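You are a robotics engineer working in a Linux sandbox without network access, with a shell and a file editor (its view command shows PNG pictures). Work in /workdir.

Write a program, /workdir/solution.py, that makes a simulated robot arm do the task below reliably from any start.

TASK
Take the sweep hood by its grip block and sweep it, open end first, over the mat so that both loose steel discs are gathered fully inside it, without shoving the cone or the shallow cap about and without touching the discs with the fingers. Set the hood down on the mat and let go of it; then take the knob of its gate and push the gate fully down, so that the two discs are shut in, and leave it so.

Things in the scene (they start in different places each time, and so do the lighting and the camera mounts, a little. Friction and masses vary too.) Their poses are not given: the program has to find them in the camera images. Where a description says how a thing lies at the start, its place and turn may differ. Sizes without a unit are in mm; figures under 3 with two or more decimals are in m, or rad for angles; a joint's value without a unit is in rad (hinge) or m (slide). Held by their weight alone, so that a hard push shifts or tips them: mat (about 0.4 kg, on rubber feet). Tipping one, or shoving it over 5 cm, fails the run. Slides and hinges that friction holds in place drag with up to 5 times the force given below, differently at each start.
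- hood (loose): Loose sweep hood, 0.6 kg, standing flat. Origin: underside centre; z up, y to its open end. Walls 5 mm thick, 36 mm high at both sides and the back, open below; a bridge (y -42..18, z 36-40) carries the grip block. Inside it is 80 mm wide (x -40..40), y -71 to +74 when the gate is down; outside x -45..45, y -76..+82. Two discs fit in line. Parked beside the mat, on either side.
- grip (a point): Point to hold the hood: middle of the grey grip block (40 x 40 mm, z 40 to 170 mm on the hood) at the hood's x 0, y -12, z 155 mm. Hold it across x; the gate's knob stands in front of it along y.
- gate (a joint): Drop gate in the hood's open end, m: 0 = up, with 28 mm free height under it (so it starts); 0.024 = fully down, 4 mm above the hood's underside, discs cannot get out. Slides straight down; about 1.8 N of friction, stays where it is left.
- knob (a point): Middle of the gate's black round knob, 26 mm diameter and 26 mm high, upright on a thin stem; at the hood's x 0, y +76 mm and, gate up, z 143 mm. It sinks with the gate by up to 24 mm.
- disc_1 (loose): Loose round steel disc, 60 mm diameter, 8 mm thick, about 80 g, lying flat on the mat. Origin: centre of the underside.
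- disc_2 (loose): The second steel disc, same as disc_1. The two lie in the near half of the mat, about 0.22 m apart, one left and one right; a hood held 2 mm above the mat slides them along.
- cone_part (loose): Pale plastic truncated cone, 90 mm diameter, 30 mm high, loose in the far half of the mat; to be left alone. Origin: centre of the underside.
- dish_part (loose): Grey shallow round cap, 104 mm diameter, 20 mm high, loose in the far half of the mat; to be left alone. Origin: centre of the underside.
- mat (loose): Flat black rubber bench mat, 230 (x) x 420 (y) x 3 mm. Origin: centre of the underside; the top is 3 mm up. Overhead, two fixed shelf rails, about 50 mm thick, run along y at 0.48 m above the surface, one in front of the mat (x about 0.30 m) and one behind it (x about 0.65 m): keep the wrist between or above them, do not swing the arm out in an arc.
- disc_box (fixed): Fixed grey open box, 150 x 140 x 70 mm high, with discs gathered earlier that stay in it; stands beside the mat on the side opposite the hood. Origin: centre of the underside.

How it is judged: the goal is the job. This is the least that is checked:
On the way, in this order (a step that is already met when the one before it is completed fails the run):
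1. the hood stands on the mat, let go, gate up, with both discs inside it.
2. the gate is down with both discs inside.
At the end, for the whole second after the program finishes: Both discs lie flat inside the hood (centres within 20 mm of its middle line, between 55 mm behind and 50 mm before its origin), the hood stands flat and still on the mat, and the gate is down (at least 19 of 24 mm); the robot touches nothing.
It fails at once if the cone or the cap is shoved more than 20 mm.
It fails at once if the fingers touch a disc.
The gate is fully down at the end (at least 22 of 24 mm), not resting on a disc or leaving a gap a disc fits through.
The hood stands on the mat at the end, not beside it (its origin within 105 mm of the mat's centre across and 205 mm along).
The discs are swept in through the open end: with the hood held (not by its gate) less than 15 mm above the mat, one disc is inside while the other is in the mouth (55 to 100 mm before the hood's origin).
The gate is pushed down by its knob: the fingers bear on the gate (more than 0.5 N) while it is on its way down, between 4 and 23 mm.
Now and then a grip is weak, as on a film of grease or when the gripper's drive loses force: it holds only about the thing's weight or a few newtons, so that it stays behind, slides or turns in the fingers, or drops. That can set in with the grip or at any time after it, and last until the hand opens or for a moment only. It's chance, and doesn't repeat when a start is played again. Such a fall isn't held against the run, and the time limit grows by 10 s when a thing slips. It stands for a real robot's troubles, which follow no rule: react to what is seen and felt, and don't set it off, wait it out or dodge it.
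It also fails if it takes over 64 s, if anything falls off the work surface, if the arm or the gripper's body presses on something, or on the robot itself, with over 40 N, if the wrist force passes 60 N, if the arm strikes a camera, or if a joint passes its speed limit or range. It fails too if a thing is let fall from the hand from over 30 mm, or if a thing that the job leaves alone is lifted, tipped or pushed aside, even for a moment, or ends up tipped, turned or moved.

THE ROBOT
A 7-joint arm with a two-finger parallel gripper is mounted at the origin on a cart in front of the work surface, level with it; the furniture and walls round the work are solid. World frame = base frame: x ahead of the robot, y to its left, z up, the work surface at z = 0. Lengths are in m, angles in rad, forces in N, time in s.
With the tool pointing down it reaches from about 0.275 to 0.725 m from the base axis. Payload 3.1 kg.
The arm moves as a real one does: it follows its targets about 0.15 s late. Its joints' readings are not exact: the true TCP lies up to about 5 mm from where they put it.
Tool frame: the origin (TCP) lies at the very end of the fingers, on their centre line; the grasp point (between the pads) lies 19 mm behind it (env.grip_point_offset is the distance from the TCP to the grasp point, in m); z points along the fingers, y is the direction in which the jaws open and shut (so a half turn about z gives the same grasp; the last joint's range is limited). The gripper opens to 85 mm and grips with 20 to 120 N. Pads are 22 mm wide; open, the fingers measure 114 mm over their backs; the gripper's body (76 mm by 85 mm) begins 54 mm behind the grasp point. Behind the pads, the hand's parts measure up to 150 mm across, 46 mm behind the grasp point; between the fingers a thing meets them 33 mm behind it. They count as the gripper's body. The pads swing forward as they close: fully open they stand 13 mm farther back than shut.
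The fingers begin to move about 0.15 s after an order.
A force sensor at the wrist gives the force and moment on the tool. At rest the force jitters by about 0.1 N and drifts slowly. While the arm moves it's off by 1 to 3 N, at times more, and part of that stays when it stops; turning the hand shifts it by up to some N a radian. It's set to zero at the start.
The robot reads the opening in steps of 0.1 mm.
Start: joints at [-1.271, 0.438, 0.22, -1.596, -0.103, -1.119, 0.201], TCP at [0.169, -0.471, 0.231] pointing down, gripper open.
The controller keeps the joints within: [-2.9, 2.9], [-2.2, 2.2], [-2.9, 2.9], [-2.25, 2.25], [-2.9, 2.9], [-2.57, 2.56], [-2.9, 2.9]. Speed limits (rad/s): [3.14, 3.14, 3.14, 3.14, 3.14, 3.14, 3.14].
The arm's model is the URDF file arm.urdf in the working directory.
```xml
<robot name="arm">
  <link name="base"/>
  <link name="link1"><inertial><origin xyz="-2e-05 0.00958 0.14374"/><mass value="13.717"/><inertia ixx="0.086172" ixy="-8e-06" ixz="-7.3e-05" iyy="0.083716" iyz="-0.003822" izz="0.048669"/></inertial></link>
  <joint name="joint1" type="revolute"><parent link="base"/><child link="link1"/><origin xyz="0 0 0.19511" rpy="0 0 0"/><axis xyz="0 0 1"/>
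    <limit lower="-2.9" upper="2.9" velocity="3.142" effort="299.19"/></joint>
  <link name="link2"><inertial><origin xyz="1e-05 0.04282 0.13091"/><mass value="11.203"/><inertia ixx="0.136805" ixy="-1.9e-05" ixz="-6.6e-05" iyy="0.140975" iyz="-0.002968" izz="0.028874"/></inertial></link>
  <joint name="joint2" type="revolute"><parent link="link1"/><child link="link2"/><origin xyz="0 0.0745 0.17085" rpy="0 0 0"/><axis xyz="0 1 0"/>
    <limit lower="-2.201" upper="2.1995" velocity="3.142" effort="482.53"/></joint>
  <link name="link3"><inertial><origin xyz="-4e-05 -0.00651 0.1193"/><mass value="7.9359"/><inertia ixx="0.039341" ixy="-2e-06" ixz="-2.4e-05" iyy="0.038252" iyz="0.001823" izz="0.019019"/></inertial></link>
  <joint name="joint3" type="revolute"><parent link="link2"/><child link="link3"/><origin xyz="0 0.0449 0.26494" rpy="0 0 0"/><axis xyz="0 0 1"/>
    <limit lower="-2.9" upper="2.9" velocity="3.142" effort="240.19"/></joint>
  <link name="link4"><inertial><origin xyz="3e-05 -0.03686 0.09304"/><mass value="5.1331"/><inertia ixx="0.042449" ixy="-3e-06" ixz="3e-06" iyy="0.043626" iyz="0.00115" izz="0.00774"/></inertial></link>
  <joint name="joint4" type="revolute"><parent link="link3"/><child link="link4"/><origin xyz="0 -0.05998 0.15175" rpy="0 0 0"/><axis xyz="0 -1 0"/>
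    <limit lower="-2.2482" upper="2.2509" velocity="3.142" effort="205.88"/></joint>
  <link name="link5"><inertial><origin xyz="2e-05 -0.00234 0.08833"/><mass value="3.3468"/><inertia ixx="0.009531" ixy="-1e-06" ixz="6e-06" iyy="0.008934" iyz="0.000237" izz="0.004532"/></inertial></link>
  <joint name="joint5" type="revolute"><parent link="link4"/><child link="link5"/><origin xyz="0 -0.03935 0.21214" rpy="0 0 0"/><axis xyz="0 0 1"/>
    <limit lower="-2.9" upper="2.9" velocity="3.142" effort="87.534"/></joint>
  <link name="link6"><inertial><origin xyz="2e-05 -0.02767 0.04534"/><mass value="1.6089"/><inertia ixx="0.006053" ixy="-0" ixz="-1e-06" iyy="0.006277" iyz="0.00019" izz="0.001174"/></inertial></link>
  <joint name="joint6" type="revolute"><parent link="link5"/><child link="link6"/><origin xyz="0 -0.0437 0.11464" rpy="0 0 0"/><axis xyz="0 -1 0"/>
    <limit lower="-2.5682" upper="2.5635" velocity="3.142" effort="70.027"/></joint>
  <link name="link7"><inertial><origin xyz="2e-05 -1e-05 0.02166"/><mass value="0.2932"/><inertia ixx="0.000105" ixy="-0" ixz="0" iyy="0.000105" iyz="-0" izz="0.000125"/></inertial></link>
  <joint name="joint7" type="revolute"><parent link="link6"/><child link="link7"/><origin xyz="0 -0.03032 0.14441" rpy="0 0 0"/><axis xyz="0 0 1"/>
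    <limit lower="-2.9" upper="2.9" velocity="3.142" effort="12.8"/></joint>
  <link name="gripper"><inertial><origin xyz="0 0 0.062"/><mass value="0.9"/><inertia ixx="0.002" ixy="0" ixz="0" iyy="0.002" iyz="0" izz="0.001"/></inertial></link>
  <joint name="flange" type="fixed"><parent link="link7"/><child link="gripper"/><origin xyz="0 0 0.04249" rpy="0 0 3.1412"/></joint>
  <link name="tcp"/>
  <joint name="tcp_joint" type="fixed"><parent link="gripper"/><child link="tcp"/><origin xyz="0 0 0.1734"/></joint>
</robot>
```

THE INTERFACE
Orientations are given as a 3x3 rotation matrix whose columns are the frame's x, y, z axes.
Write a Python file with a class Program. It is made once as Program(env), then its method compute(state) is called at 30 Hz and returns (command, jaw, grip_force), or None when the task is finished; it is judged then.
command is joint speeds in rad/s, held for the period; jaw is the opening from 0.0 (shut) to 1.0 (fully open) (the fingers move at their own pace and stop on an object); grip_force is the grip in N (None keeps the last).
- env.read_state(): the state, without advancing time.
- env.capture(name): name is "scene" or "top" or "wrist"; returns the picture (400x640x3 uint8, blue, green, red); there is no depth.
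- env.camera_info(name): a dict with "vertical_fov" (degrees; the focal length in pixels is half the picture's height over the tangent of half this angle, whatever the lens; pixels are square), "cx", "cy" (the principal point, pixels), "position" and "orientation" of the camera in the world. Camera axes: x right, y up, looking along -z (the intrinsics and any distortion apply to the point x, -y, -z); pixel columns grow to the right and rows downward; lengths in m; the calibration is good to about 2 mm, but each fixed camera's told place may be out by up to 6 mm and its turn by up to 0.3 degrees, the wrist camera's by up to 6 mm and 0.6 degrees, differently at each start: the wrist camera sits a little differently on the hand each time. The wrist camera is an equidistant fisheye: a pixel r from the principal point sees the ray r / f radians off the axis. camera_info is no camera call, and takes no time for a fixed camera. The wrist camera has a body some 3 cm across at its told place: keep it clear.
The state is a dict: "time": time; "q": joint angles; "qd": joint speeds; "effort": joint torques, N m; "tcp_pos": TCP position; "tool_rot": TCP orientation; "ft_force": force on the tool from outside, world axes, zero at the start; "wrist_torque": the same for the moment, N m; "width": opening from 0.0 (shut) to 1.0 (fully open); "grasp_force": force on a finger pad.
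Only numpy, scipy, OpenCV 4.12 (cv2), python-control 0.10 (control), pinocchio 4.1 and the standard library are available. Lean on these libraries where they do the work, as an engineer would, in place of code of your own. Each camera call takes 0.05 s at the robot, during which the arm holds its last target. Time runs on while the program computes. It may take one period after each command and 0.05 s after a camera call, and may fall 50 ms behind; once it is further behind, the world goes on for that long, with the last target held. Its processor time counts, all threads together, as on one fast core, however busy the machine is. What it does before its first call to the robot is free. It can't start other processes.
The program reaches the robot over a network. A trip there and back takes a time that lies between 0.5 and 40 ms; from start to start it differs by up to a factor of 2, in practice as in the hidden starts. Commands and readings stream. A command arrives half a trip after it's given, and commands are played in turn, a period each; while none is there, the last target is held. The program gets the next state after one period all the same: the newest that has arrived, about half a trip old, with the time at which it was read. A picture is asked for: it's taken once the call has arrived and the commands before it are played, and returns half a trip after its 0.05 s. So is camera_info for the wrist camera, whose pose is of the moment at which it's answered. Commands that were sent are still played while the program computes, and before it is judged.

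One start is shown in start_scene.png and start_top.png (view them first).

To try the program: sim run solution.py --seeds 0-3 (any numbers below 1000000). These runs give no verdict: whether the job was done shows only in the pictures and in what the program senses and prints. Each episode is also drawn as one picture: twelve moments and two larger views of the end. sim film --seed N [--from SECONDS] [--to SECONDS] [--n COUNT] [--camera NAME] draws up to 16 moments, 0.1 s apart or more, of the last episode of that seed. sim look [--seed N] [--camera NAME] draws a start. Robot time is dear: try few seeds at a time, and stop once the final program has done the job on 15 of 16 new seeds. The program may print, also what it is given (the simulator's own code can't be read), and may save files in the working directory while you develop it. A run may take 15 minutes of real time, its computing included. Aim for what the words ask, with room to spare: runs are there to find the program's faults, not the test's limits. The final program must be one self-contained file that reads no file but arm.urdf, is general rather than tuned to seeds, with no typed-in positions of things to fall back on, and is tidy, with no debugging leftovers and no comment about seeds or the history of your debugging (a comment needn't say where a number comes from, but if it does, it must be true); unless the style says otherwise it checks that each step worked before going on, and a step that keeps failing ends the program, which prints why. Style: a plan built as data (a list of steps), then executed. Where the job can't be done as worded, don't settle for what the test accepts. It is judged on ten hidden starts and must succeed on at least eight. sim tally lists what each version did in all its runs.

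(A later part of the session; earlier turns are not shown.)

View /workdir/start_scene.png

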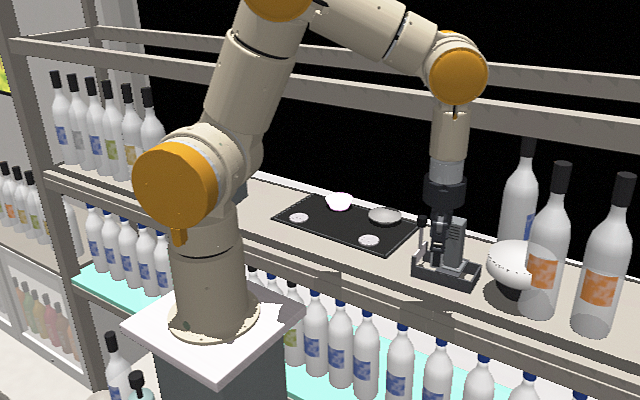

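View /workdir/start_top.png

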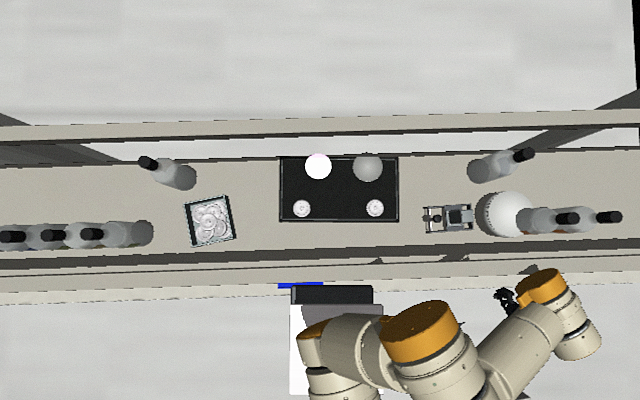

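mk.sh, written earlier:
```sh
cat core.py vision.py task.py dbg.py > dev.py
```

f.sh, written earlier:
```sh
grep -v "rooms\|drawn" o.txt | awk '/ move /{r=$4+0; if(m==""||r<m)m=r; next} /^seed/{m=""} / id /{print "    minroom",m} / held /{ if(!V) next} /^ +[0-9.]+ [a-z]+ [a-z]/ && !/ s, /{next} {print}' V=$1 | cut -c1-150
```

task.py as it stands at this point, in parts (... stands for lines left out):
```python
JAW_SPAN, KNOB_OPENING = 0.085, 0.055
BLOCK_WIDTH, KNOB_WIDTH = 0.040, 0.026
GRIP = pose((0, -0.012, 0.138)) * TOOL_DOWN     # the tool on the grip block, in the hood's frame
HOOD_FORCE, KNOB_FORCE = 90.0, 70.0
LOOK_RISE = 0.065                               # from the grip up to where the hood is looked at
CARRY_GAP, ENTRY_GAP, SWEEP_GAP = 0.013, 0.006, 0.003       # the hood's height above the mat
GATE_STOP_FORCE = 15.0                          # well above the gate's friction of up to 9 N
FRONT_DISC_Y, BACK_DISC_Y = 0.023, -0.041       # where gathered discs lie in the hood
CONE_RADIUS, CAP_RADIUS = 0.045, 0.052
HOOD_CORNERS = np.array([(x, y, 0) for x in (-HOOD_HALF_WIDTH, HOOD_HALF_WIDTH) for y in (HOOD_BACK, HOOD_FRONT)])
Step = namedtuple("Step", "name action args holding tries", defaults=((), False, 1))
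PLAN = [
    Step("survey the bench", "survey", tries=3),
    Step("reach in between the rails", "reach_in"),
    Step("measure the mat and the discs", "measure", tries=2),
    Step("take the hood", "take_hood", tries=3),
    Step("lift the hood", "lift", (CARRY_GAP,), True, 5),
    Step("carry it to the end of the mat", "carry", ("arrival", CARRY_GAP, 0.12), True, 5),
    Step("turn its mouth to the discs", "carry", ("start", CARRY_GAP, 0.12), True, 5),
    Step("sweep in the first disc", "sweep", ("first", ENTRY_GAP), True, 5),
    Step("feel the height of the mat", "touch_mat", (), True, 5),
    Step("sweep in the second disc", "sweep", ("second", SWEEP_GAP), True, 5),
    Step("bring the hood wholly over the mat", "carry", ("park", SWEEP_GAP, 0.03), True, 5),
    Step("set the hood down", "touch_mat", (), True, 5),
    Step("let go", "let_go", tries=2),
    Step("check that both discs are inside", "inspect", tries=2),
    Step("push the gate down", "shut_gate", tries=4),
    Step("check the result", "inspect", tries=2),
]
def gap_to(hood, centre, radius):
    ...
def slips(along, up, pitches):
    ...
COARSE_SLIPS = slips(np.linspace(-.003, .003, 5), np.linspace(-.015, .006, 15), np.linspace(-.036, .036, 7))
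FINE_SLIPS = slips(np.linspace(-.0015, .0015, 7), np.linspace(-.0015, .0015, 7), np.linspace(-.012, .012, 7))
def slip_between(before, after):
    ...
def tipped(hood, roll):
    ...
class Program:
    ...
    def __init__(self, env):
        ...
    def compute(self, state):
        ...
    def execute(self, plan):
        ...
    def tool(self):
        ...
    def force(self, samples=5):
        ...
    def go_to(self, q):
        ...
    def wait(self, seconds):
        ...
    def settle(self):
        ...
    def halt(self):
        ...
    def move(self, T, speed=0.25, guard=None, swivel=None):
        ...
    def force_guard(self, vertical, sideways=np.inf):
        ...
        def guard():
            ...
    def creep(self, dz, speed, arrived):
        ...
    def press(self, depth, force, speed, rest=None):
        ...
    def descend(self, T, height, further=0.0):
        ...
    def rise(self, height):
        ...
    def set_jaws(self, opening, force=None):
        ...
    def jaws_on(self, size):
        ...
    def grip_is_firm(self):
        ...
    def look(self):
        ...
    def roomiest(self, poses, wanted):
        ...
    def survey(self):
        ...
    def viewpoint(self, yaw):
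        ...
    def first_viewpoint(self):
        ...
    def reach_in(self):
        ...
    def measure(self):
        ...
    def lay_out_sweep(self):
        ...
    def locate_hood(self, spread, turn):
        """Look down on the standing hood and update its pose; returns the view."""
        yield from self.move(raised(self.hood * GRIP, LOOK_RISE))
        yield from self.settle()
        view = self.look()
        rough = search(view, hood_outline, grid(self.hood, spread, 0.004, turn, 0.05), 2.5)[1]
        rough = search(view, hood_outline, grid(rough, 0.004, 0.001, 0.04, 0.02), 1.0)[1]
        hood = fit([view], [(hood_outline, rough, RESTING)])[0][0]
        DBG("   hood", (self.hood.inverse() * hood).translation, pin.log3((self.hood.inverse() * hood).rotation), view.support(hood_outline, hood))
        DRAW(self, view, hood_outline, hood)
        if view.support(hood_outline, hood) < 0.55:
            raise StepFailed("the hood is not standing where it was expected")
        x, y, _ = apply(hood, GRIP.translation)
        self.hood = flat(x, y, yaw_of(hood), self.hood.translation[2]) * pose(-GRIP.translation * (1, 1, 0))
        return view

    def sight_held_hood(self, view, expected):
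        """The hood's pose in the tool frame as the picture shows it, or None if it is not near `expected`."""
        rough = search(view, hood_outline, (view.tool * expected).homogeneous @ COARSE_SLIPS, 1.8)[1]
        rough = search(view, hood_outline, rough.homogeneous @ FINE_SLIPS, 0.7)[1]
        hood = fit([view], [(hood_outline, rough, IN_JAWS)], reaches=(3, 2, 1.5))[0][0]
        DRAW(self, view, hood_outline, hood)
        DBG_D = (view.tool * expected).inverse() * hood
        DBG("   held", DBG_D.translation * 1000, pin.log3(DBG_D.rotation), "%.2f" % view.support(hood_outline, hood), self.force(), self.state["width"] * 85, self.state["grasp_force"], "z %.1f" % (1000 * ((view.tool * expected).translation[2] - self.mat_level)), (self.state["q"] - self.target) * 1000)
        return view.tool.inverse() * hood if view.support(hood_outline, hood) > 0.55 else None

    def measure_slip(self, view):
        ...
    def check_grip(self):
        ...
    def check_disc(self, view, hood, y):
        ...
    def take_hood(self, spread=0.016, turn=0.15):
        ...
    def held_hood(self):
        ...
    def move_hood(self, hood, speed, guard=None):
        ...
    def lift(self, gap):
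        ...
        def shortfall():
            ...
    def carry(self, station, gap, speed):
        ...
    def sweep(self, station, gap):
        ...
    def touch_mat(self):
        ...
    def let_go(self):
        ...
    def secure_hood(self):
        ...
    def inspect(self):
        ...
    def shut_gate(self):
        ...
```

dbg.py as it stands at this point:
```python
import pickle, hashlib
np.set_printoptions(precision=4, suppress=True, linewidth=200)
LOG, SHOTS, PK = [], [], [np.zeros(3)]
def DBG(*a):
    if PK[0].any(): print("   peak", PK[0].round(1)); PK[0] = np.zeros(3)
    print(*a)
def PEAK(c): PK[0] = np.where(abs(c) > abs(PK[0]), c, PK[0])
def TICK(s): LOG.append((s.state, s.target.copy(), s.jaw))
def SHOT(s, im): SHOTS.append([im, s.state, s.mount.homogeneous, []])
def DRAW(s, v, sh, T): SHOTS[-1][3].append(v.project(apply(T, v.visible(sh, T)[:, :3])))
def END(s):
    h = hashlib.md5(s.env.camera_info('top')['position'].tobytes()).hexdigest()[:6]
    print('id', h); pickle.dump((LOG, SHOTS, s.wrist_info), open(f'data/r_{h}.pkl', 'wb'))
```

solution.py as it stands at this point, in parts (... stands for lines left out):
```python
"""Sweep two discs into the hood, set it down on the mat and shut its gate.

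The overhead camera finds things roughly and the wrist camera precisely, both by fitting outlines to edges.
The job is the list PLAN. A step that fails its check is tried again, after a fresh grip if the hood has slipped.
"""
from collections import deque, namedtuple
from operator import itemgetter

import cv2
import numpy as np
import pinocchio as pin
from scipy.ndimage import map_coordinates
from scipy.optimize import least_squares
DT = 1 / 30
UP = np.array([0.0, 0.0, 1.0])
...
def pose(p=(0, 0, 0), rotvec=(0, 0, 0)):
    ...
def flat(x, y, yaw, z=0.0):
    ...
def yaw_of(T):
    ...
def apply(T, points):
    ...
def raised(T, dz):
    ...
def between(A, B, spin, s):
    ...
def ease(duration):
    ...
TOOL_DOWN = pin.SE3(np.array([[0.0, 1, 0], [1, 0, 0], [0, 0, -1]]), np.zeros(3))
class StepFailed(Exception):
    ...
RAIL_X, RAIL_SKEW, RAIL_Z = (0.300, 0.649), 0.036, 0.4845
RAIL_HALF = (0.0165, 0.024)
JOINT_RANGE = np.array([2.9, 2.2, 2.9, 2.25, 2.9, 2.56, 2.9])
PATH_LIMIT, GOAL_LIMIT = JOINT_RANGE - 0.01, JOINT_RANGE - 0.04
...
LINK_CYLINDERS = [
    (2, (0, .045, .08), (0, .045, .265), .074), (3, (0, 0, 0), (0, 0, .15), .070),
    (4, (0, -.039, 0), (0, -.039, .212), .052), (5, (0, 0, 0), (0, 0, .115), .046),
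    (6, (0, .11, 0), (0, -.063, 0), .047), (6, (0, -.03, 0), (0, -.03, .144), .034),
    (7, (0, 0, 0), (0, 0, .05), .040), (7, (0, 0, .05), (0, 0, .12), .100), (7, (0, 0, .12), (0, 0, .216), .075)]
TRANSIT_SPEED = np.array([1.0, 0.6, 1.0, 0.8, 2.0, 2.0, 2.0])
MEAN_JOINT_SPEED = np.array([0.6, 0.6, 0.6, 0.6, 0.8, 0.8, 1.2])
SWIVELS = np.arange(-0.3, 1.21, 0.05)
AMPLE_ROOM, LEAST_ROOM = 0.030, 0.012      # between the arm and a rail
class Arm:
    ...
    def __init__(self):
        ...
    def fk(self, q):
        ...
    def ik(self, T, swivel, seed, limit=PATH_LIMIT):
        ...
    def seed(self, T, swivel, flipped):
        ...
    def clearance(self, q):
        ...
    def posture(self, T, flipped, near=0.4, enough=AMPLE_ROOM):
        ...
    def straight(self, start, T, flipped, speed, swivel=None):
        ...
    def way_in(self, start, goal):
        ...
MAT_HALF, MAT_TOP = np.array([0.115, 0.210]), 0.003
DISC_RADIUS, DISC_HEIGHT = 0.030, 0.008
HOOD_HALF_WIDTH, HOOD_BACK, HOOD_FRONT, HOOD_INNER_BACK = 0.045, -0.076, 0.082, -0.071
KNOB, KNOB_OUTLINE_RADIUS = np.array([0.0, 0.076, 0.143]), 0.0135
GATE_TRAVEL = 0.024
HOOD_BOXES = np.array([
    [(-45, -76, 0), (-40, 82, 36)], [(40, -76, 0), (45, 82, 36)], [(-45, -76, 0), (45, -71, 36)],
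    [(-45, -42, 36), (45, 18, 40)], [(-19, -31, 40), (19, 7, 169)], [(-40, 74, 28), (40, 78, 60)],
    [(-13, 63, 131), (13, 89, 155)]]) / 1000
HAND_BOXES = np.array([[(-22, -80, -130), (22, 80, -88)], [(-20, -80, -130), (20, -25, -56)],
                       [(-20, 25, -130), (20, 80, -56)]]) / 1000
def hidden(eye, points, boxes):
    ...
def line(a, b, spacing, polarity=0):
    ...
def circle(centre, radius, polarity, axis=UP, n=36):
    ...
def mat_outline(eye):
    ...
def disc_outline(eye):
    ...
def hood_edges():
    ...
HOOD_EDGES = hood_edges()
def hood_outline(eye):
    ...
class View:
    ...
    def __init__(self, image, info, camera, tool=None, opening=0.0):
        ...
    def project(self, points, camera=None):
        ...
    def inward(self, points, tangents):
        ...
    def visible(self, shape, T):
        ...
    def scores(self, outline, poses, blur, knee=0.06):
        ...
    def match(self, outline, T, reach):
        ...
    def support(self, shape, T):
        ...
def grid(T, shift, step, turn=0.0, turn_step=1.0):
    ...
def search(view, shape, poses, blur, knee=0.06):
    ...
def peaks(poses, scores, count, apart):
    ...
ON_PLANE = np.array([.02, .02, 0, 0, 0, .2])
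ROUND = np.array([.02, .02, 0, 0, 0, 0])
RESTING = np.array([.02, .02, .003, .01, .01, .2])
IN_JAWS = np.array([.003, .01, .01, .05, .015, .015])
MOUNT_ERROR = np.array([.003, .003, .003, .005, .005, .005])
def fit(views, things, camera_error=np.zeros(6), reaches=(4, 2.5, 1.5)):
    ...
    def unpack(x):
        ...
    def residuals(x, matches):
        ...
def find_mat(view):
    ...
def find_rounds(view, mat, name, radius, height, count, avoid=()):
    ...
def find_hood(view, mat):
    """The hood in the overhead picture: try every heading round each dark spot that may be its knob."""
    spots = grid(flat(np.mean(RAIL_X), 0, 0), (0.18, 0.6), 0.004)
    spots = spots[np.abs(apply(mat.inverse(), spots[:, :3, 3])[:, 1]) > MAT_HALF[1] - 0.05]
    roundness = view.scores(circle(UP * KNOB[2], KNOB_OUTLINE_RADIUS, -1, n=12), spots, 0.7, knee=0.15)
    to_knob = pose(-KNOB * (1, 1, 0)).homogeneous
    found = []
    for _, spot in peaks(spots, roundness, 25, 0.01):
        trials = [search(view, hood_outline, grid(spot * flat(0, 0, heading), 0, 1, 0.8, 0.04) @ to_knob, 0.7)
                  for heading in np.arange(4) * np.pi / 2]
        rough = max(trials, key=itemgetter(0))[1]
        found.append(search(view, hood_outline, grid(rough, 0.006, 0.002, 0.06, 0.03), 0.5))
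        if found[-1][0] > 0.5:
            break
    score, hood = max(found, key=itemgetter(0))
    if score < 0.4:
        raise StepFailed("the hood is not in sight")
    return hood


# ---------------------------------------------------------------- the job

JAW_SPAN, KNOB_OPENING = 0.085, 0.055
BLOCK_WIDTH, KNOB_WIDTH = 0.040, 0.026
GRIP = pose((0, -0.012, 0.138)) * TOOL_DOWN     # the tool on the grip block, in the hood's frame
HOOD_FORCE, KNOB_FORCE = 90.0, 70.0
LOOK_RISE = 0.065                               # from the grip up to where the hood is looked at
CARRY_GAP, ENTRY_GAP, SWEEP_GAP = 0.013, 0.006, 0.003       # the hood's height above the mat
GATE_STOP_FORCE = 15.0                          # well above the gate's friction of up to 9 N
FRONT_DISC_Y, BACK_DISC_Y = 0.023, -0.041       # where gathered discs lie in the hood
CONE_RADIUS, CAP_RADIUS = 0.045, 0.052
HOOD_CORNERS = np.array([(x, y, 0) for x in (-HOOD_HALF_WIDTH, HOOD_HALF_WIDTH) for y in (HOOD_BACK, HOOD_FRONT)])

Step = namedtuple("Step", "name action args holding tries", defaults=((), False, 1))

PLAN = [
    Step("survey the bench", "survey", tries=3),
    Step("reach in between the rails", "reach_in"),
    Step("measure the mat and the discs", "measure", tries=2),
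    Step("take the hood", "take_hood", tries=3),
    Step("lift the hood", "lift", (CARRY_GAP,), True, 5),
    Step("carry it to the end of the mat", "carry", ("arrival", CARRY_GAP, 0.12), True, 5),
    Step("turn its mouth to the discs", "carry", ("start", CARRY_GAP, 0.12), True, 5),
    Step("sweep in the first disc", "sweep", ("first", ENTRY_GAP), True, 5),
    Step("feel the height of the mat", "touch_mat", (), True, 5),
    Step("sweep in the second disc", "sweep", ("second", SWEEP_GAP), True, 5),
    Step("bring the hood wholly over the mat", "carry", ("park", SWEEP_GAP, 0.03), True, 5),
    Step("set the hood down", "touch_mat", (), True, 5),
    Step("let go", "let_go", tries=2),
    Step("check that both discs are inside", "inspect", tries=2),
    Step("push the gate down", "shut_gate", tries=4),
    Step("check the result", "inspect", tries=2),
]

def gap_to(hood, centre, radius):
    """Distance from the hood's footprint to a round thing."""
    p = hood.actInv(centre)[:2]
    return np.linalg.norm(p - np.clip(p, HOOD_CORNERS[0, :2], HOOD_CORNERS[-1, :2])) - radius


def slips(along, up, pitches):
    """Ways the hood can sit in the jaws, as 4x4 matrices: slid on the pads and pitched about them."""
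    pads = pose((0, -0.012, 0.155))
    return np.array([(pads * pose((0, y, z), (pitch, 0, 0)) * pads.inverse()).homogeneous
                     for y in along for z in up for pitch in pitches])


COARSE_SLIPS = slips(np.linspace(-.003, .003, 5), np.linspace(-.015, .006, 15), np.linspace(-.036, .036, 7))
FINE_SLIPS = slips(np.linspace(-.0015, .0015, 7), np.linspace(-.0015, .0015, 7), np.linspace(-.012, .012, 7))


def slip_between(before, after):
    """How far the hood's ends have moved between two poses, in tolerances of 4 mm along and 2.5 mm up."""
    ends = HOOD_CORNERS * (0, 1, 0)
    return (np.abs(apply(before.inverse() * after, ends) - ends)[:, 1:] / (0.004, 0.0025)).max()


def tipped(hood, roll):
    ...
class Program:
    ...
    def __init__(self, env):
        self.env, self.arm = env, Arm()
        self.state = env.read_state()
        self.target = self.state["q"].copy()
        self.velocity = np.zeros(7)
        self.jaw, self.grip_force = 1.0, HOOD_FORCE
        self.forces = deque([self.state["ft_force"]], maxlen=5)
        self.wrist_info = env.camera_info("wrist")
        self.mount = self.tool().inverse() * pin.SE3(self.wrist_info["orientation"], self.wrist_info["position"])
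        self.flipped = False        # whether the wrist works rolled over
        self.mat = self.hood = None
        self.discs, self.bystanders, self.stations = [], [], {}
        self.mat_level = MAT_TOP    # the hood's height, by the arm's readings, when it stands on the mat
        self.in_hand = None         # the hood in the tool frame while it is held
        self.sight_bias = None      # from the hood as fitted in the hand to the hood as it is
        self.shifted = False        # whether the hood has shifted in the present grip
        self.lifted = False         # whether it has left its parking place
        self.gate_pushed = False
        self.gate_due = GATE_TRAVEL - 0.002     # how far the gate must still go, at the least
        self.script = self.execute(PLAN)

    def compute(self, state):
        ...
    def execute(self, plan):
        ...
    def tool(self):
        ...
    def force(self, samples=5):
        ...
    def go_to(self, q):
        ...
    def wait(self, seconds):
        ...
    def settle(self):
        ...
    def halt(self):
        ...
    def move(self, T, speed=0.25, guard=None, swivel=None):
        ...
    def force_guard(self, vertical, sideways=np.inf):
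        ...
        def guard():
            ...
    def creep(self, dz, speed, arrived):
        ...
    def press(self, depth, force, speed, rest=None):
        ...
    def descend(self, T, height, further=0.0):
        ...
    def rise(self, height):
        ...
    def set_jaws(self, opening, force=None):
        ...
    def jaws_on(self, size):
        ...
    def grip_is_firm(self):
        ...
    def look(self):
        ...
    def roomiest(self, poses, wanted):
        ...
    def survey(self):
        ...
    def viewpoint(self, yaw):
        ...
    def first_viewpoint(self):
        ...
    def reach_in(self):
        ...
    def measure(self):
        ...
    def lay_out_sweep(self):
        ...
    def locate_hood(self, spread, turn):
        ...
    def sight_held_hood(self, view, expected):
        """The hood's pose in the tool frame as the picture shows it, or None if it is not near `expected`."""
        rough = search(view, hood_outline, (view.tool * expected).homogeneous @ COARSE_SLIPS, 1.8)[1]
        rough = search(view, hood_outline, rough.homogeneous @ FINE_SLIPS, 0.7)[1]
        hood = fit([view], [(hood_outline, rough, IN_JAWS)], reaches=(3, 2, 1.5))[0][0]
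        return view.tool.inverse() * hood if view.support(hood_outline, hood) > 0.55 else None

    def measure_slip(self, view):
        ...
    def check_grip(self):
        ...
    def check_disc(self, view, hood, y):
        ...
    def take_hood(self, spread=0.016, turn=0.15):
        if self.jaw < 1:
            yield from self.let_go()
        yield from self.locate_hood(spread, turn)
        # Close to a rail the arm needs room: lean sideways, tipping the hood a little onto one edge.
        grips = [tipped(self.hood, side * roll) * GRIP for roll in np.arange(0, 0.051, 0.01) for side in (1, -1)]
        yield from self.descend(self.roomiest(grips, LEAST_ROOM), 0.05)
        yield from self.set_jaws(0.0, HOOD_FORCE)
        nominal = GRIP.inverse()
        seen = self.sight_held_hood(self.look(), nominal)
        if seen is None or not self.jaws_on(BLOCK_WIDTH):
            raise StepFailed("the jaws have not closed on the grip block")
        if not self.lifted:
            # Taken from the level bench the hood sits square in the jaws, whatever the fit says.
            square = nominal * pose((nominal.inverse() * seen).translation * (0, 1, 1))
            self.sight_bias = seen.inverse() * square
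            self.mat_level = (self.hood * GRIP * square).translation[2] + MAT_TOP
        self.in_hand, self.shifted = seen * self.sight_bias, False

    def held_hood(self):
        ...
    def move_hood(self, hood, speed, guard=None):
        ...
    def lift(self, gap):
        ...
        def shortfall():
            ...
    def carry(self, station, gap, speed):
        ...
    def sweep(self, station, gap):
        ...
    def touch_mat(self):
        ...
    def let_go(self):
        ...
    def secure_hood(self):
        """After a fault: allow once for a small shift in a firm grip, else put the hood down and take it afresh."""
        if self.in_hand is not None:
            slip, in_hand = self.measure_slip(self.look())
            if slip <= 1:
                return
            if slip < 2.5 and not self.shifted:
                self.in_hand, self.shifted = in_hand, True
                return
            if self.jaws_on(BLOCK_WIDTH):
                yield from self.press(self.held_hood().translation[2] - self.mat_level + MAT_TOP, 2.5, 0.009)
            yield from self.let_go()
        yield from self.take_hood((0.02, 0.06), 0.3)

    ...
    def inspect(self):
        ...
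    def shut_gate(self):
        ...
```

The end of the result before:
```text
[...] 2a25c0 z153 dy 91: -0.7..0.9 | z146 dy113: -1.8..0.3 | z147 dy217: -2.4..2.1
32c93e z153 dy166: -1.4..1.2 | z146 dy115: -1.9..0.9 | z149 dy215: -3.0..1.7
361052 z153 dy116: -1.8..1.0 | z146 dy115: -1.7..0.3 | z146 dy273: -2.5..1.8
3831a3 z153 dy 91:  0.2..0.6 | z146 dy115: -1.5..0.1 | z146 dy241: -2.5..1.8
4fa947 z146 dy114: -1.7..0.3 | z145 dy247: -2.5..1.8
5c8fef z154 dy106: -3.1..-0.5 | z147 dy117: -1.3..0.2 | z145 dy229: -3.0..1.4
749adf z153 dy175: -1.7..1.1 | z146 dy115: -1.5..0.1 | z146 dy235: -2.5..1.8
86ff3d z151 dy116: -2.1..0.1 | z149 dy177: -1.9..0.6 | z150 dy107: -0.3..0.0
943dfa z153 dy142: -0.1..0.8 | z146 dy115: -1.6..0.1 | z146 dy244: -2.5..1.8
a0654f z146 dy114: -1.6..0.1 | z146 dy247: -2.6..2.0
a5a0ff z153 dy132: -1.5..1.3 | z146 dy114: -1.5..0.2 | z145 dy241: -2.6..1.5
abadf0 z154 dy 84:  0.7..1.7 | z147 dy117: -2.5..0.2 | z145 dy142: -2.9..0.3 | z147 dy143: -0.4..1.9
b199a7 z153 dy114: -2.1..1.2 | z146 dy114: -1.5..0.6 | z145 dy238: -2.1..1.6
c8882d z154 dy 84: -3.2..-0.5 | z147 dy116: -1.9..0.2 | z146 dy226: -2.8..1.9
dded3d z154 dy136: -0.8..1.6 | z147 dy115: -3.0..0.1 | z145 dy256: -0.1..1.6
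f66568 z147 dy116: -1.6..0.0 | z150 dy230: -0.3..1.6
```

```bash
cd /workdir; python3 - <<'E'
s=open('task.py').read()
a=s.index("def slips(");b=s.index("def slip_between")
s=s[:a]+'''def slips(x=(0,), y=(0,), z=(0,), pitch=(0,), roll=(0,), yaw=(0,)):
    """Ways the hood can sit in the jaws, as 4x4 matrices: shifted on the pads and turned about them."""
    pads = pose((0, -0.012, 0.155))
    return np.array([(pads * pose(move[:3], move[3:]) * pads.inverse()).homogeneous
                     for move in product(x, y, z, pitch, roll, yaw)])


# The stages of the search for the hood in the hand: poses to try, and the picture's blur.
IN_HAND_SEARCH = [
    (slips(y=np.linspace(-.003, .003, 5), z=np.linspace(-.015, .006, 15), pitch=np.linspace(-.036, .036, 7)), 1.8),
    (slips(x=np.linspace(-.002, .002, 5), roll=np.linspace(-.03, .03, 9), yaw=np.linspace(-.02, .02, 3)), 1.0),
    (slips(y=np.linspace(-.0015, .0015, 7), z=np.linspace(-.0015, .0015, 7), pitch=np.linspace(-.012, .012, 7)), 0.7)]


'''+s[b:]
a=s.index("        rough = search(view, hood_outline, (view.tool * expected)");b=s.index("        DRAW(self, view, hood_outline, hood)\n        DBG_D")
s=s[:a]+'''        rough = view.tool * expected
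        for moves, blur in IN_HAND_SEARCH:
            rough = search(view, hood_outline, rough.homogeneous @ moves, blur)[1]
        fits = [fit([view], [(hood_outline, T, IN_JAWS)], reaches=(3, 2, 1.5))[0][0]
                for T in (view.tool * expected, rough)]
        hood = max(fits, key=lambda T: view.support(hood_outline, T))
'''+s[b:]
s=s.replace("hood) > 0.55 else None","hood) > 0.65 else None")
s=s.replace("0.013, 0.006, 0.003  ","0.013, 0.006, 0.0035 ")
s=s.replace("allow once for a small shift in a firm grip, else put the hood down and take it afresh","allow for a small shift or two in a firm grip, else put the hood down and take it afresh")
s=s.replace('''slip < 2.5 and not self.shifted:
                self.in_hand, self.shifted = in_hand, True''','''slip < 2.5 and self.shifts < 2:
                self.in_hand, self.shifts = in_hand, self.shifts + 1''').replace("self.in_hand, self.shifted = seen * self.sight_bias, False","self.in_hand, self.shifts = seen * self.sight_bias, 0")
s=s.replace("        self.shifted = False        # whether the hood has shifted in the present grip","        self.shifts = 0             # how often the hood has shifted in the present grip").replace(", True, 5)",", True, 6)")
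open('task.py','w').write(s)
E
sed -i 's/^from operator import itemgetter/from itertools import product\n&/' core.py; sh mk.sh; awk 'length>120{print FILENAME": "FNR}' solution.py; sim run solution.py --seeds 107;  sim run solution.py --seeds 200-207
```

```text
seed 107: ran (44.18 s, 1.79 s of it while the program computed)
  peaks (forces smoothed over 0.04 s; joint_speed as a share of its limit): {'wrist_N': 23.45, 'joint_speed': 0.7}
  printed:
    13.2 s, carry it to the end of the mat: the hood has slipped
    Done: both discs are shut in the hood.
seed 107 drawn, picture: /workdir/pics/film_48_107.png
1 run
seed 200: ran (45.25 s, 2.17 s of it while the program computed)
  peaks (forces smoothed over 0.04 s; joint_speed as a share of its limit): {'wrist_N': 23.96, 'joint_speed': 0.68}
  printed:
    12.2 s, lift the hood: the hood has slipped
    16.4 s, sweep in the first disc: unexpected force of [-0.9 -3.   4.6] N
    18.2 s, sweep in the first disc: unexpected force of [-0.9 -4.8  5.8] N
    19.2 s, sweep in the first disc: unexpected force of [-1.  -2.9  5.5] N
    20.9 s, sweep in the first disc: unexpected force of [-0.5 -1.4  4.5] N
    Done: both discs are shut in the hood.
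seed 201: ran (39.27 s, 1.49 s of it while the program computed)
  peaks (forces smoothed over 0.04 s; joint_speed as a share of its limit): {'wrist_N': 23.69, 'joint_speed': 0.68}
  printed:
    Done: both discs are shut in the hood.
seed 202: ran (41.9 s, 1.68 s of it while the program computed)
  peaks (forces smoothed over 0.04 s; joint_speed as a share of its limit): {'wrist_N': 26.02, 'joint_speed': 0.71}
  printed:
    Done: both discs are shut in the hood.
seed 203: ran (38.23 s, 1.56 s of it while the program computed)
  peaks (forces smoothed over 0.04 s; joint_speed as a share of its limit): {'wrist_N': 21.78, 'joint_speed': 0.68}
  printed:
    Done: both discs are shut in the hood.
seed 204: ran (38.28 s, 1.52 s of it while the program computed)
  peaks (forces smoothed over 0.04 s; joint_speed as a share of its limit): {'wrist_N': 22.01, 'joint_speed': 0.68}
  printed:
    Done: both discs are shut in the hood.
seed 205: ran (39.12 s, 1.51 s of it while the program computed)
  peaks (forces smoothed over 0.04 s; joint_speed as a share of its limit): {'wrist_N': 24.33, 'joint_speed': 0.68}
  printed:
    Done: both discs are shut in the hood.
seed 206: ran (42.38 s, 1.54 s of it while the program computed)
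  peaks (forces smoothed over 0.04 s; joint_speed as a share of its limit): {'wrist_N': 22.69, 'joint_speed': 0.7}
  printed:
    Done: both discs are shut in the hood.
seed 207: stopped at 27.70 s: the arm or the gripper's body pressed on something with over 40 N (arm wrist1 on shelf_unit_1_c2) (27.7 s, 1.39 s of it while the program computed)
  peaks (forces smoothed over 0.04 s; joint_speed as a share of its limit): {'wrist_N': 8.63, 'joint_speed': 0.7}
seed 200 drawn, picture: /workdir/pics/film_56_200.png
seed 201 drawn, picture: /workdir/pics/film_56_201.png
seed 202 drawn, picture: /workdir/pics/film_56_202.png
seed 203 drawn, picture: /workdir/pics/film_56_203.png
seed 204 drawn, picture: /workdir/pics/film_56_204.png
seed 205 drawn, picture: /workdir/pics/film_56_205.png
seed 206 drawn, picture: /workdir/pics/film_56_206.png
seed 207 drawn, picture: /workdir/pics/film_56_207.png
8 run
```

```bash
cd /workdir; sed -i 's/^def TICK(s): LOG.append((s.state, s.target.copy(), s.jaw))/def TICK(s):\n    LOG.append((s.state, s.target.copy(), s.jaw))\n    if 24 < s.state["time"] < 28 and len(LOG) % 3 == 0 and DUMP: print("T %.2f" % s.state["time"], s.state["tcp_pos"], s.state["q"], s.state["effort"].round(0), "%.0f" % (1000*s.arm.clearance(s.state["q"])))\nDUMP = False/' dbg.py; sh mk.sh; sed 's/^DUMP = False/DUMP = True/' dev.py > emu.py; sim run emu.py --seeds 207 | grep -v "held\|peak " | cut -c1-200; sim run dev.py --seeds 200 > o.txt; cut -c1-210 o.txt | head -70
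```

View /workdir/pics/film_56_207.png

```text
seed 207: ran (31.93 s, 1.67 s of it while the program computed)
  peaks (forces smoothed over 0.04 s; joint_speed as a share of its limit): {'wrist_N': 17.46, 'joint_speed': 0.7}
  printed:
    0.0 survey the bench
       hood [0.3989 0.3968 0.    ] -0.12 -0.01525181597489593 0.03637941332583086 True
    0.3 reach in between the rails
    4.4 measure the mat and the discs
       move 1.3s room 72 q3 0.9
       support [1.   0.75 0.86 0.9 ] [ 0.0022 -0.0055  0.0013] [-0.0012 -0.0048 -0.0004]
       rooms [0.047]
       gap 0.03329389902984909 [0.4128 0.0713 0.    ] [ 0.3929 -0.1562  0.    ] -0.05596712557669936 -0.11500841950061674 slant 0.0
    6.6 take the hood
       move 1.4s room 53 q3 0.9
       hood [ 0.0079 -0.0009  0.0012] [-0.008  -0.0003 -0.0347] 0.963302752293578
       rooms [0.038]
       move 0.4s room 53 q3 0.9
       move 0.6s room 47 q3 0.9
    10.7 lift the hood
    12.0 carry it to the end of the mat
       move 1.6s room 49 q3 0.9
    14.0 turn its mouth to the discs
       move 2.6s room 58 q3 0.9
    17.1 sweep in the first disc
       move 1.5s room 42 q3 0.9
       disc [-0.9917 23.9132 -0.    ] 1.0 23
    20.1 feel the height of the mat
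       press True [1.5183 3.1013 7.6575] [0.4168 0.1048 0.1439] [0.4163 0.1042 0.1445]
       level change 0.003529390418081399
    21.6 sweep in the second disc
       move 2.9s room 5 q3 1.1
    T 24.01 [0.4106 0.0381 0.148 ] [-0.8147  0.3997  0.9713 -2.0811  2.711   0.8729 -1.0756] [-23. -75.  14.   8.  -2.  -3.  -1.] 35
    T 24.11 [0.4094 0.0246 0.1481] [-0.8583  0.3965  0.9857 -2.09    2.7094  0.8713 -1.1021] [-23. -74.  14.   8.  -2.  -3.  -1.] 33
    T 24.21 [0.4098 0.0134 0.1489] [-0.9016  0.3939  1.0036 -2.0964  2.7103  0.8686 -1.129 ] [-24. -71.   4.   5.  -5.  -2.  -1.] 31
    T 24.31 [0.4084 0.0027 0.148 ] [-0.9267  0.3948  1.0061 -2.0989  2.7054  0.8703 -1.1344] [ 57. -71.   2.  18.   5.  -3.   1.] 29
    T 24.41 [0.4084 0.0117 0.1485] [-0.9087  0.3936  1.0069 -2.0996  2.7103  0.8687 -1.1234] [  6. -67.  -7.  27.   5.  -3.   1.] 30
    T 24.51 [0.4087 0.0152 0.1488] [-0.8994  0.3933  1.0037 -2.0983  2.7133  0.8685 -1.118 ] [ 10. -65.  -3.  27.   5.  -3.   1.] 30
    T 24.61 [0.4096 0.0158 0.1491] [-0.897   0.3934  1.0018 -2.0961  2.7145  0.8685 -1.1162] [ 15. -63.  -2.  26.   6.  -4.   1.] 31
    24.6 s, sweep in the second disc: unexpected force of [0.1 3.3 5.2] N
    24.6 sweep in the second disc
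       move 0.4s room 31 q3 1.0
    T 24.88 [0.4106 0.0163 0.1495] [-0.8958  0.3934  1.0008 -2.0944  2.7159  0.8677 -1.1152] [ 16. -56.  -3.  26.   6.  -3.   1.] 31
    T 24.98 [0.4108 0.0164 0.1495] [-0.8952  0.3935  1.0005 -2.0941  2.7159  0.8678 -1.1138] [ 23. -56.  -2.  27.   4.  -2.   1.] 31
    T 25.08 [0.4114 0.0189 0.1496] [-0.887   0.3937  0.9999 -2.0927  2.7134  0.8679 -1.1013] [ 33. -65.  -1.  28.  -4.   5.   1.] 32
    T 25.18 [0.4103 0.0211 0.1494] [-0.8642  0.3934  1.0001 -2.0887  2.6936  0.8805 -1.0754] [ 20. -75.  -2.  26.  -1.   3.   1.] 35
    T 25.28 [0.4091 0.0247 0.1494] [-0.8405  0.3931  1.0006 -2.0853  2.6773  0.8923 -1.0521] [  3. -76.  -2.  26.  -1.   3.   1.] 37
    T 25.38 [0.4089 0.0257 0.1497] [-0.8309  0.3919  1.0004 -2.0836  2.6702  0.8974 -1.0418] [  8. -73.  -3.  26.  -2.   3.   1.] 37
    T 25.48 [0.4085 0.0248 0.1497] [-0.8301  0.3916  1.0002 -2.0834  2.6676  0.8995 -1.0385] [ 13. -75.  -4.  27.  -2.   3.   1.] 36
       move 1.9s room 10 q3 1.1
    T 25.58 [0.4084 0.0245 0.1497] [-0.8301  0.3914  1.0002 -2.0834  2.6669  0.9002 -1.0376] [ 10. -75.  -4.  27.  -2.   3.   1.] 36
    T 25.68 [0.4084 0.0243 0.1498] [-0.8301  0.3912  1.0002 -2.0833  2.6665  0.9005 -1.0374] [  7. -75.  -4.  26.  -2.   3.   1.] 36
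    T 25.78 [0.4084 0.0242 0.1498] [-0.8301  0.391   1.0002 -2.0833  2.6664  0.9006 -1.0374] [ -8. -75.  -2.  25.  -2.   3.   0.] 36
    T 25.88 [0.4085 0.0239 0.15  ] [-0.831   0.3904  1.0005 -2.0834  2.6664  0.9006 -1.0387] [-26. -75.   6.  20.  -2.   3.  -1.] 36
    T 25.98 [0.4089 0.0199 0.1502] [-0.8405  0.3895  1.0009 -2.0834  2.6663  0.9007 -1.0457] [-25. -75.  15.  10.  -3.   2.  -1.] 37
    T 26.08 [0.4095 0.0143 0.1507] [-0.8582  0.3882  1.0066 -2.0846  2.6654  0.9003 -1.0564] [-25. -75.  13.   5.  -2.   0.  -1.] 37
    T 26.18 [0.4075 0.007  0.1505] [-0.8826  0.3865  1.0152 -2.0907  2.6652  0.9004 -1.0713] [-25. -74.  13.   7.  -3.  -2.  -1.] 35
    T 26.28 [ 0.4058 -0.0026  0.1503] [-0.9135  0.3849  1.0249 -2.0969  2.6641  0.8995 -1.0904] [-25. -72.  12.   8.  -3.  -3.  -1.] 33
    T 26.38 [ 0.4048 -0.0124  0.15  ] [-0.9405  0.3848  1.0297 -2.0996  2.662   0.8994 -1.1019] [ 31. -72.   4.  11.  -2.  -2.  -0.] 31
    T 26.48 [ 0.4056 -0.008   0.1505] [-0.9316  0.3834  1.0321 -2.0998  2.6625  0.8987 -1.0992] [ 10. -66.  -5.  15.  -1.  -1.   1.] 32
    T 26.58 [ 0.4054 -0.0068  0.1504] [-0.9268  0.3835  1.0302 -2.0996  2.6623  0.8989 -1.0964] [ 14. -67.  -2.  16.  -0.  -0.   1.] 32
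    26.6 s, sweep in the second disc: unexpected force of [-0.2  1.2  5. ] N
    26.6 sweep in the second disc
       move 1.6s room 10 q3 1.1
    T 26.88 [ 0.4053 -0.0062  0.1503] [-0.9249  0.3836  1.0296 -2.0995  2.6622  0.899  -1.0954] [ 17. -67.  -3.  17.  -0.   0.   1.] 32
    T 26.98 [ 0.4053 -0.0063  0.1503] [-0.925   0.3837  1.0296 -2.0995  2.6622  0.899  -1.0954] [ 16. -67.  -3.  17.  -0.   0.   1.] 32
    T 27.07 [ 0.4053 -0.0062  0.1503] [-0.925   0.3837  1.0296 -2.0995  2.6622  0.899  -1.0954] [  5. -68.  -1.  16.  -0.   0.   0.] 32
    T 27.18 [ 0.4053 -0.0062  0.1503] [-0.9251  0.3836  1.0297 -2.0995  2.6623  0.8989 -1.0956] [-24. -70.   6.  13.  -1.  -0.  -1.] 32
    T 27.27 [ 0.4051 -0.0084  0.1502] [-0.9319  0.3839  1.0307 -2.1001  2.6628  0.8987 -1.1028] [-29. -72.  13.   7.  -2.  -0.  -1.] 32
    T 27.38 [ 0.405  -0.014   0.1503] [-0.9493  0.384   1.0352 -2.101   2.6625  0.8987 -1.1129] [ 15. -73.   6.   8.  -3.  -1.  -0.] 31
    T 27.48 [ 0.4051 -0.0139  0.1506] [-0.9492  0.3833  1.036  -2.1011  2.6623  0.8989 -1.1132] [ 20. -72.  -0.  10.  -2.  -1.   1.] 31
    T 27.57 [ 0.405  -0.013   0.1504] [-0.9462  0.3836  1.035  -2.101   2.6621  0.8991 -1.1105] [ 18. -70.  -3.  10.  -2.  -1.   1.] 31
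    T 27.68 [ 0.4049 -0.0121  0.1504] [-0.9431  0.3835  1.0339 -2.1009  2.6622  0.899  -1.1092] [ 16. -68.  -4.  11.  -1.  -1.   1.] 31
    T 27.77 [ 0.4049 -0.0117  0.1504] [-0.9417  0.3834  1.0333 -2.1009  2.6623  0.8989 -1.1089] [ 16. -68.  -3.  11.  -1.  -1.   1.] 31
    27.8 s, sweep in the second disc: unexpected force of [-0.1  3.6 -4.7] N
    27.8 sweep in the second disc
       move 1.5s room 10 q3 1.1
    28.8 s, sweep in the second disc: unexpected force of [ 0.2  3.6 -5.1] N
    28.8 sweep in the second disc
       move 1.4s room 10 q3 1.1
    29.7 s, sweep in the second disc: unexpected force of [ 0.1  3.3 -4.9] N
    29.7 sweep in the second disc
       move 1.4s room 10 q3 1.1
    30.6 s, sweep in the second disc: unexpected force of [ 0.2  2.4 -4.3] N
    Giving up: could not sweep in the second disc.
    id b0775c
seed 207 drawn, picture: /workdir/pics/film_57_207.png
1 run
seed 200: ran (23.86 s, 1.47 s of it while the program computed)
  peaks (forces smoothed over 0.04 s; joint_speed as a share of its limit): {'wrist_N': 31.82, 'joint_speed': 0.68}
  printed:
    0.0 survey the bench
       hood [ 0.5774 -0.3555  0.    ] -0.06000000000000001 -0.0010102907054346036 -0.01590044285534646 False
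    0.3 reach in between the rails
    3.5 measure the mat and the discs
       move 1.3s room 71 q3 0.4
       support [0.86 1.   0.93 0.88] [ 0.0011 -0.0032  0.0047] [ 0.002  -0.0036 -0.0005]
       rooms [0.034]
       gap 0.03296090608064362 [ 0.4758 -0.1135  0.    ] [0.4987 0.1179 0.    ] -0.050490457291388756 0.10050406643420325 slant 0.0
    5.8 take the hood
       move 1.8s room 18 q3 1.1
       hood [0.0022 0.0002 0.0013] [-0.0018  0.0053 -0.0171] 0.9879518072289156
       rooms [-0.    -0.    -0.004  0.002 -0.008  0.005 -0.012  0.007 -0.012  0.009 -0.011  0.011]
       move 0.5s room 18 q3 0.8
       move 0.6s room 11 q3 0.8
       peak [1.  1.1 1.1]
       held [-7.926   0.054  -1.9397] [0.0008 0.0464 0.0008] 0.93 [ 1.2861  0.4349 14.3108] 38.57745901639344 91.92255749367177 z 0.9 [ 0.2149 -1.6996  0.693   1.2512 -1.265   1.4639  0.028 ]
    10.6 lift the hood
       held [ 0.3066 -0.3629 -0.2194] [-0.0021  0.0038  0.0012] 0.94 [ 0.4186 -0.3902 -6.1942] 38.464988290398125 90.24230489507318 z 14.3 [-0.0028 -2.5119 -0.1764  0.6772  1.3215 -0.8027 -0.9588]
    12.1 carry it to the end of the mat
       held [ 0.4045 -0.4369 -0.1891] [-0.0023  0.0005  0.0014] 0.94 [ 0.0785 -0.4385 -6.025 ] 38.464988290398125 90.23875253275037 z 12.2 [ 0.0102  0.273  -0.1733 -0.874  -0.3988  1.0901 -0.1861]
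       move 1.2s room 12 q3 0.7
       peak [-1.  -1.5 -1.6]
       held [ 0.1948 -0.633  -0.4494] [-0.0028  0.0069 -0.0016] 0.92 [-0.082  -0.5148 -6.1592] 38.464988290398125 90.30399547889829 z 12.6 [ 0.3488  1.3012  0.3883  0.626  -0.7929  0.0807 -0.4918]
    14.4 turn its mouth to the discs
    14.4 sweep in the first disc
       held [ 0.3126 -0.0561 -0.2108] [ 0.0001  0.0054 -0.0005] 0.92 [-0.5394 -1.8382 -1.1464] 38.464988290398125 90.48091996461153 z 5.5 [ 0.517   0.3735  0.0183 -1.4913 -2.0976  2.2203  1.1289]
       move 1.5s room 26 q3 0.7
    16.3 s, sweep in the first disc: unexpected force of [-0.9 -2.6  4.4] N
       peak [-0.9 -2.6  4.4]
    16.3 sweep in the first disc
       held [ 0.7418 -1.5643 -0.3117] [-0.0092  0.0034 -0.0043] 0.92 [-0.6094 -9.1251  9.9125] 38.464988290398125 90.4585250839591 z 6.2 [ 3.1683 -3.2879 -1.1469 -2.6573  0.9165  0.9767  3.1514]
       move 1.5s room 26 q3 0.7
    16.8 s, sweep in the first disc: unexpected force of [ 0.5  2.4 -4.3] N
       peak [ 0.5  2.4 -4.3]
    16.8 sweep in the first disc
       held [ 0.708 -1.334 -0.304] [-0.0078  0.004  -0.0032] 0.93 [ 0.1337 -5.9758  3.8368] 38.464988290398125 90.43577746488154 z 6.2 [ 0.499  -0.1574 -0.37   -0.028   0.0901  0.0755 -0.0469]
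       move 1.4s room 27 q3 0.7
    18.1 s, sweep in the first disc: unexpected force of [-1.1 -3.1  5.7] N
       peak [-1.1 -3.1  5.7]
    18.1 sweep in the first disc
       held [ 0.3034 -0.3503 -0.2294] [-0.0022  0.0045 -0.0015] 0.92 [ 0.3129 -0.307  -6.3041] 38.464988290398125 91.02260713465512 z 6.3 [ 0.6354 -0.1645  0.0378 -0.8106  1.1657  0.7072 -0.3407]
       move 0.3s room 27 q3 0.6
       move 1.4s room 30 q3 0.6
    19.9 s, sweep in the first disc: unexpected force of [-2.3 -5.3 11.4] N
       peak [-2.3 -5.3 11.4]
    19.9 sweep in the first disc
       held [ 0.2203 -0.5572 -0.4569] [-0.0022  0.0068 -0.0014] 0.92 [ 0.0837 -0.3802 -5.8609] 38.464988290398125 91.20958163402975 z 6.6 [ 1.7748 -0.2984  0.5999 -0.9392  1.3691  1.2715 -0.3487]
       move 1.4s room 31 q3 0.6
    20.9 s, sweep in the first disc: unexpected force of [-0.  -2.6  4.8] N
       peak [ 0.3 -2.6  4.8]
    20.9 sweep in the first disc
       held [ 0.2076  0.0505 -0.3595] [0.0016 0.0063 0.0005] 0.91 [ 0.3555 -0.3038 -5.3903] 38.464988290398125 91.34590493515134 z 6.6 [ 1.7312 -0.8276  0.2207 -1.3204  0.5781  1.0787 -0.0784]
       move 0.3s room 30 q3 0.6
       move 1.4s room 30 q3 0.6
    22.5 s, sweep in the first disc: unexpected force of [-0.5 -3.4  5.5] N
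    Giving up: could not sweep in the first disc.
    id a4f224
seed 200 drawn, picture: /workdir/pics/film_58_200.png
1 run
```

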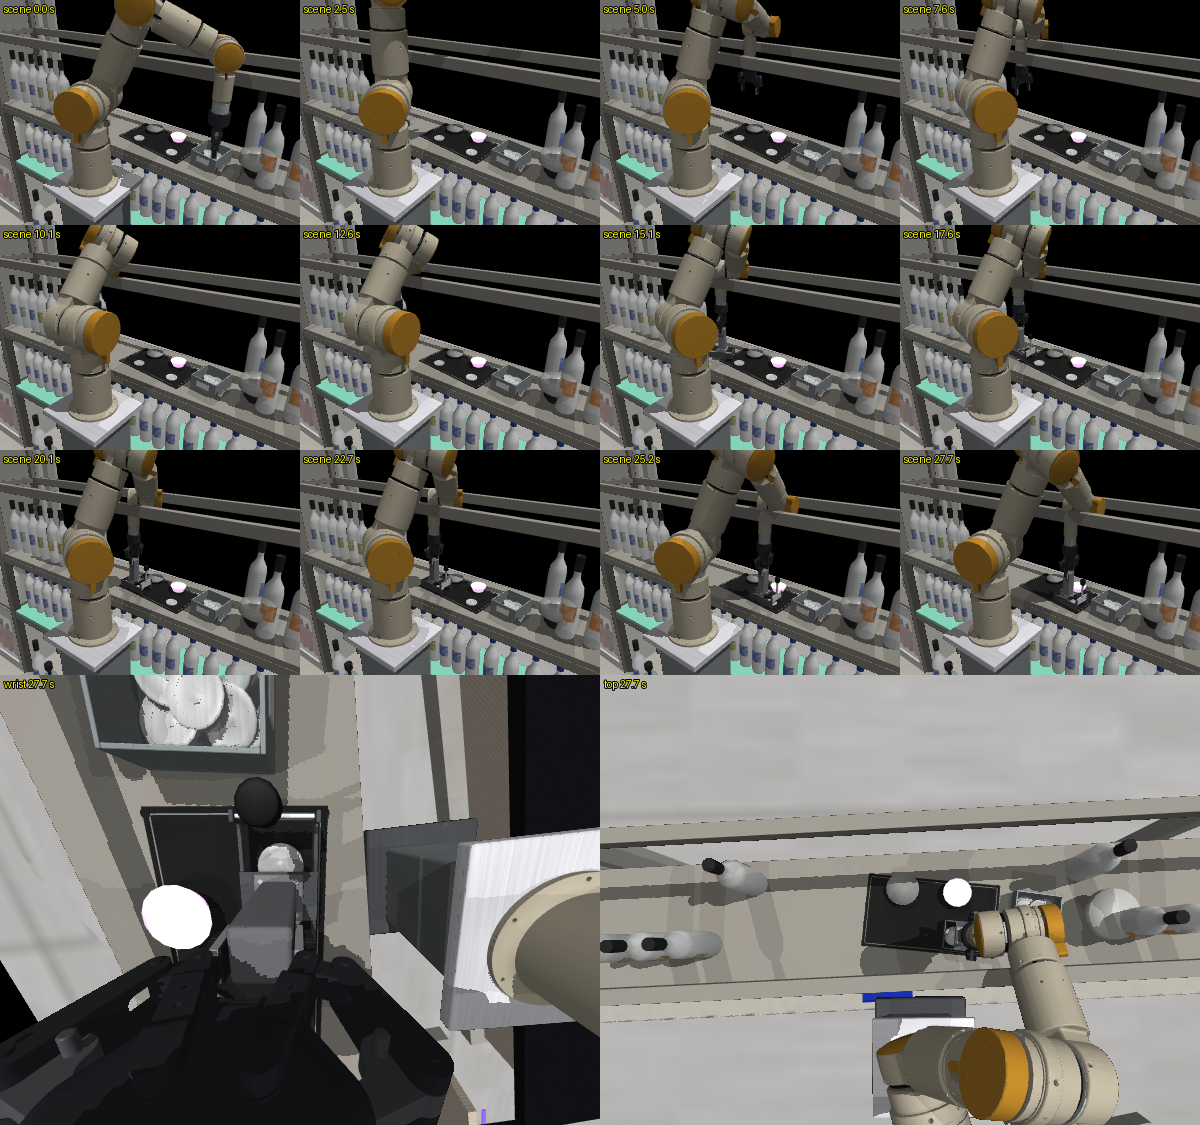

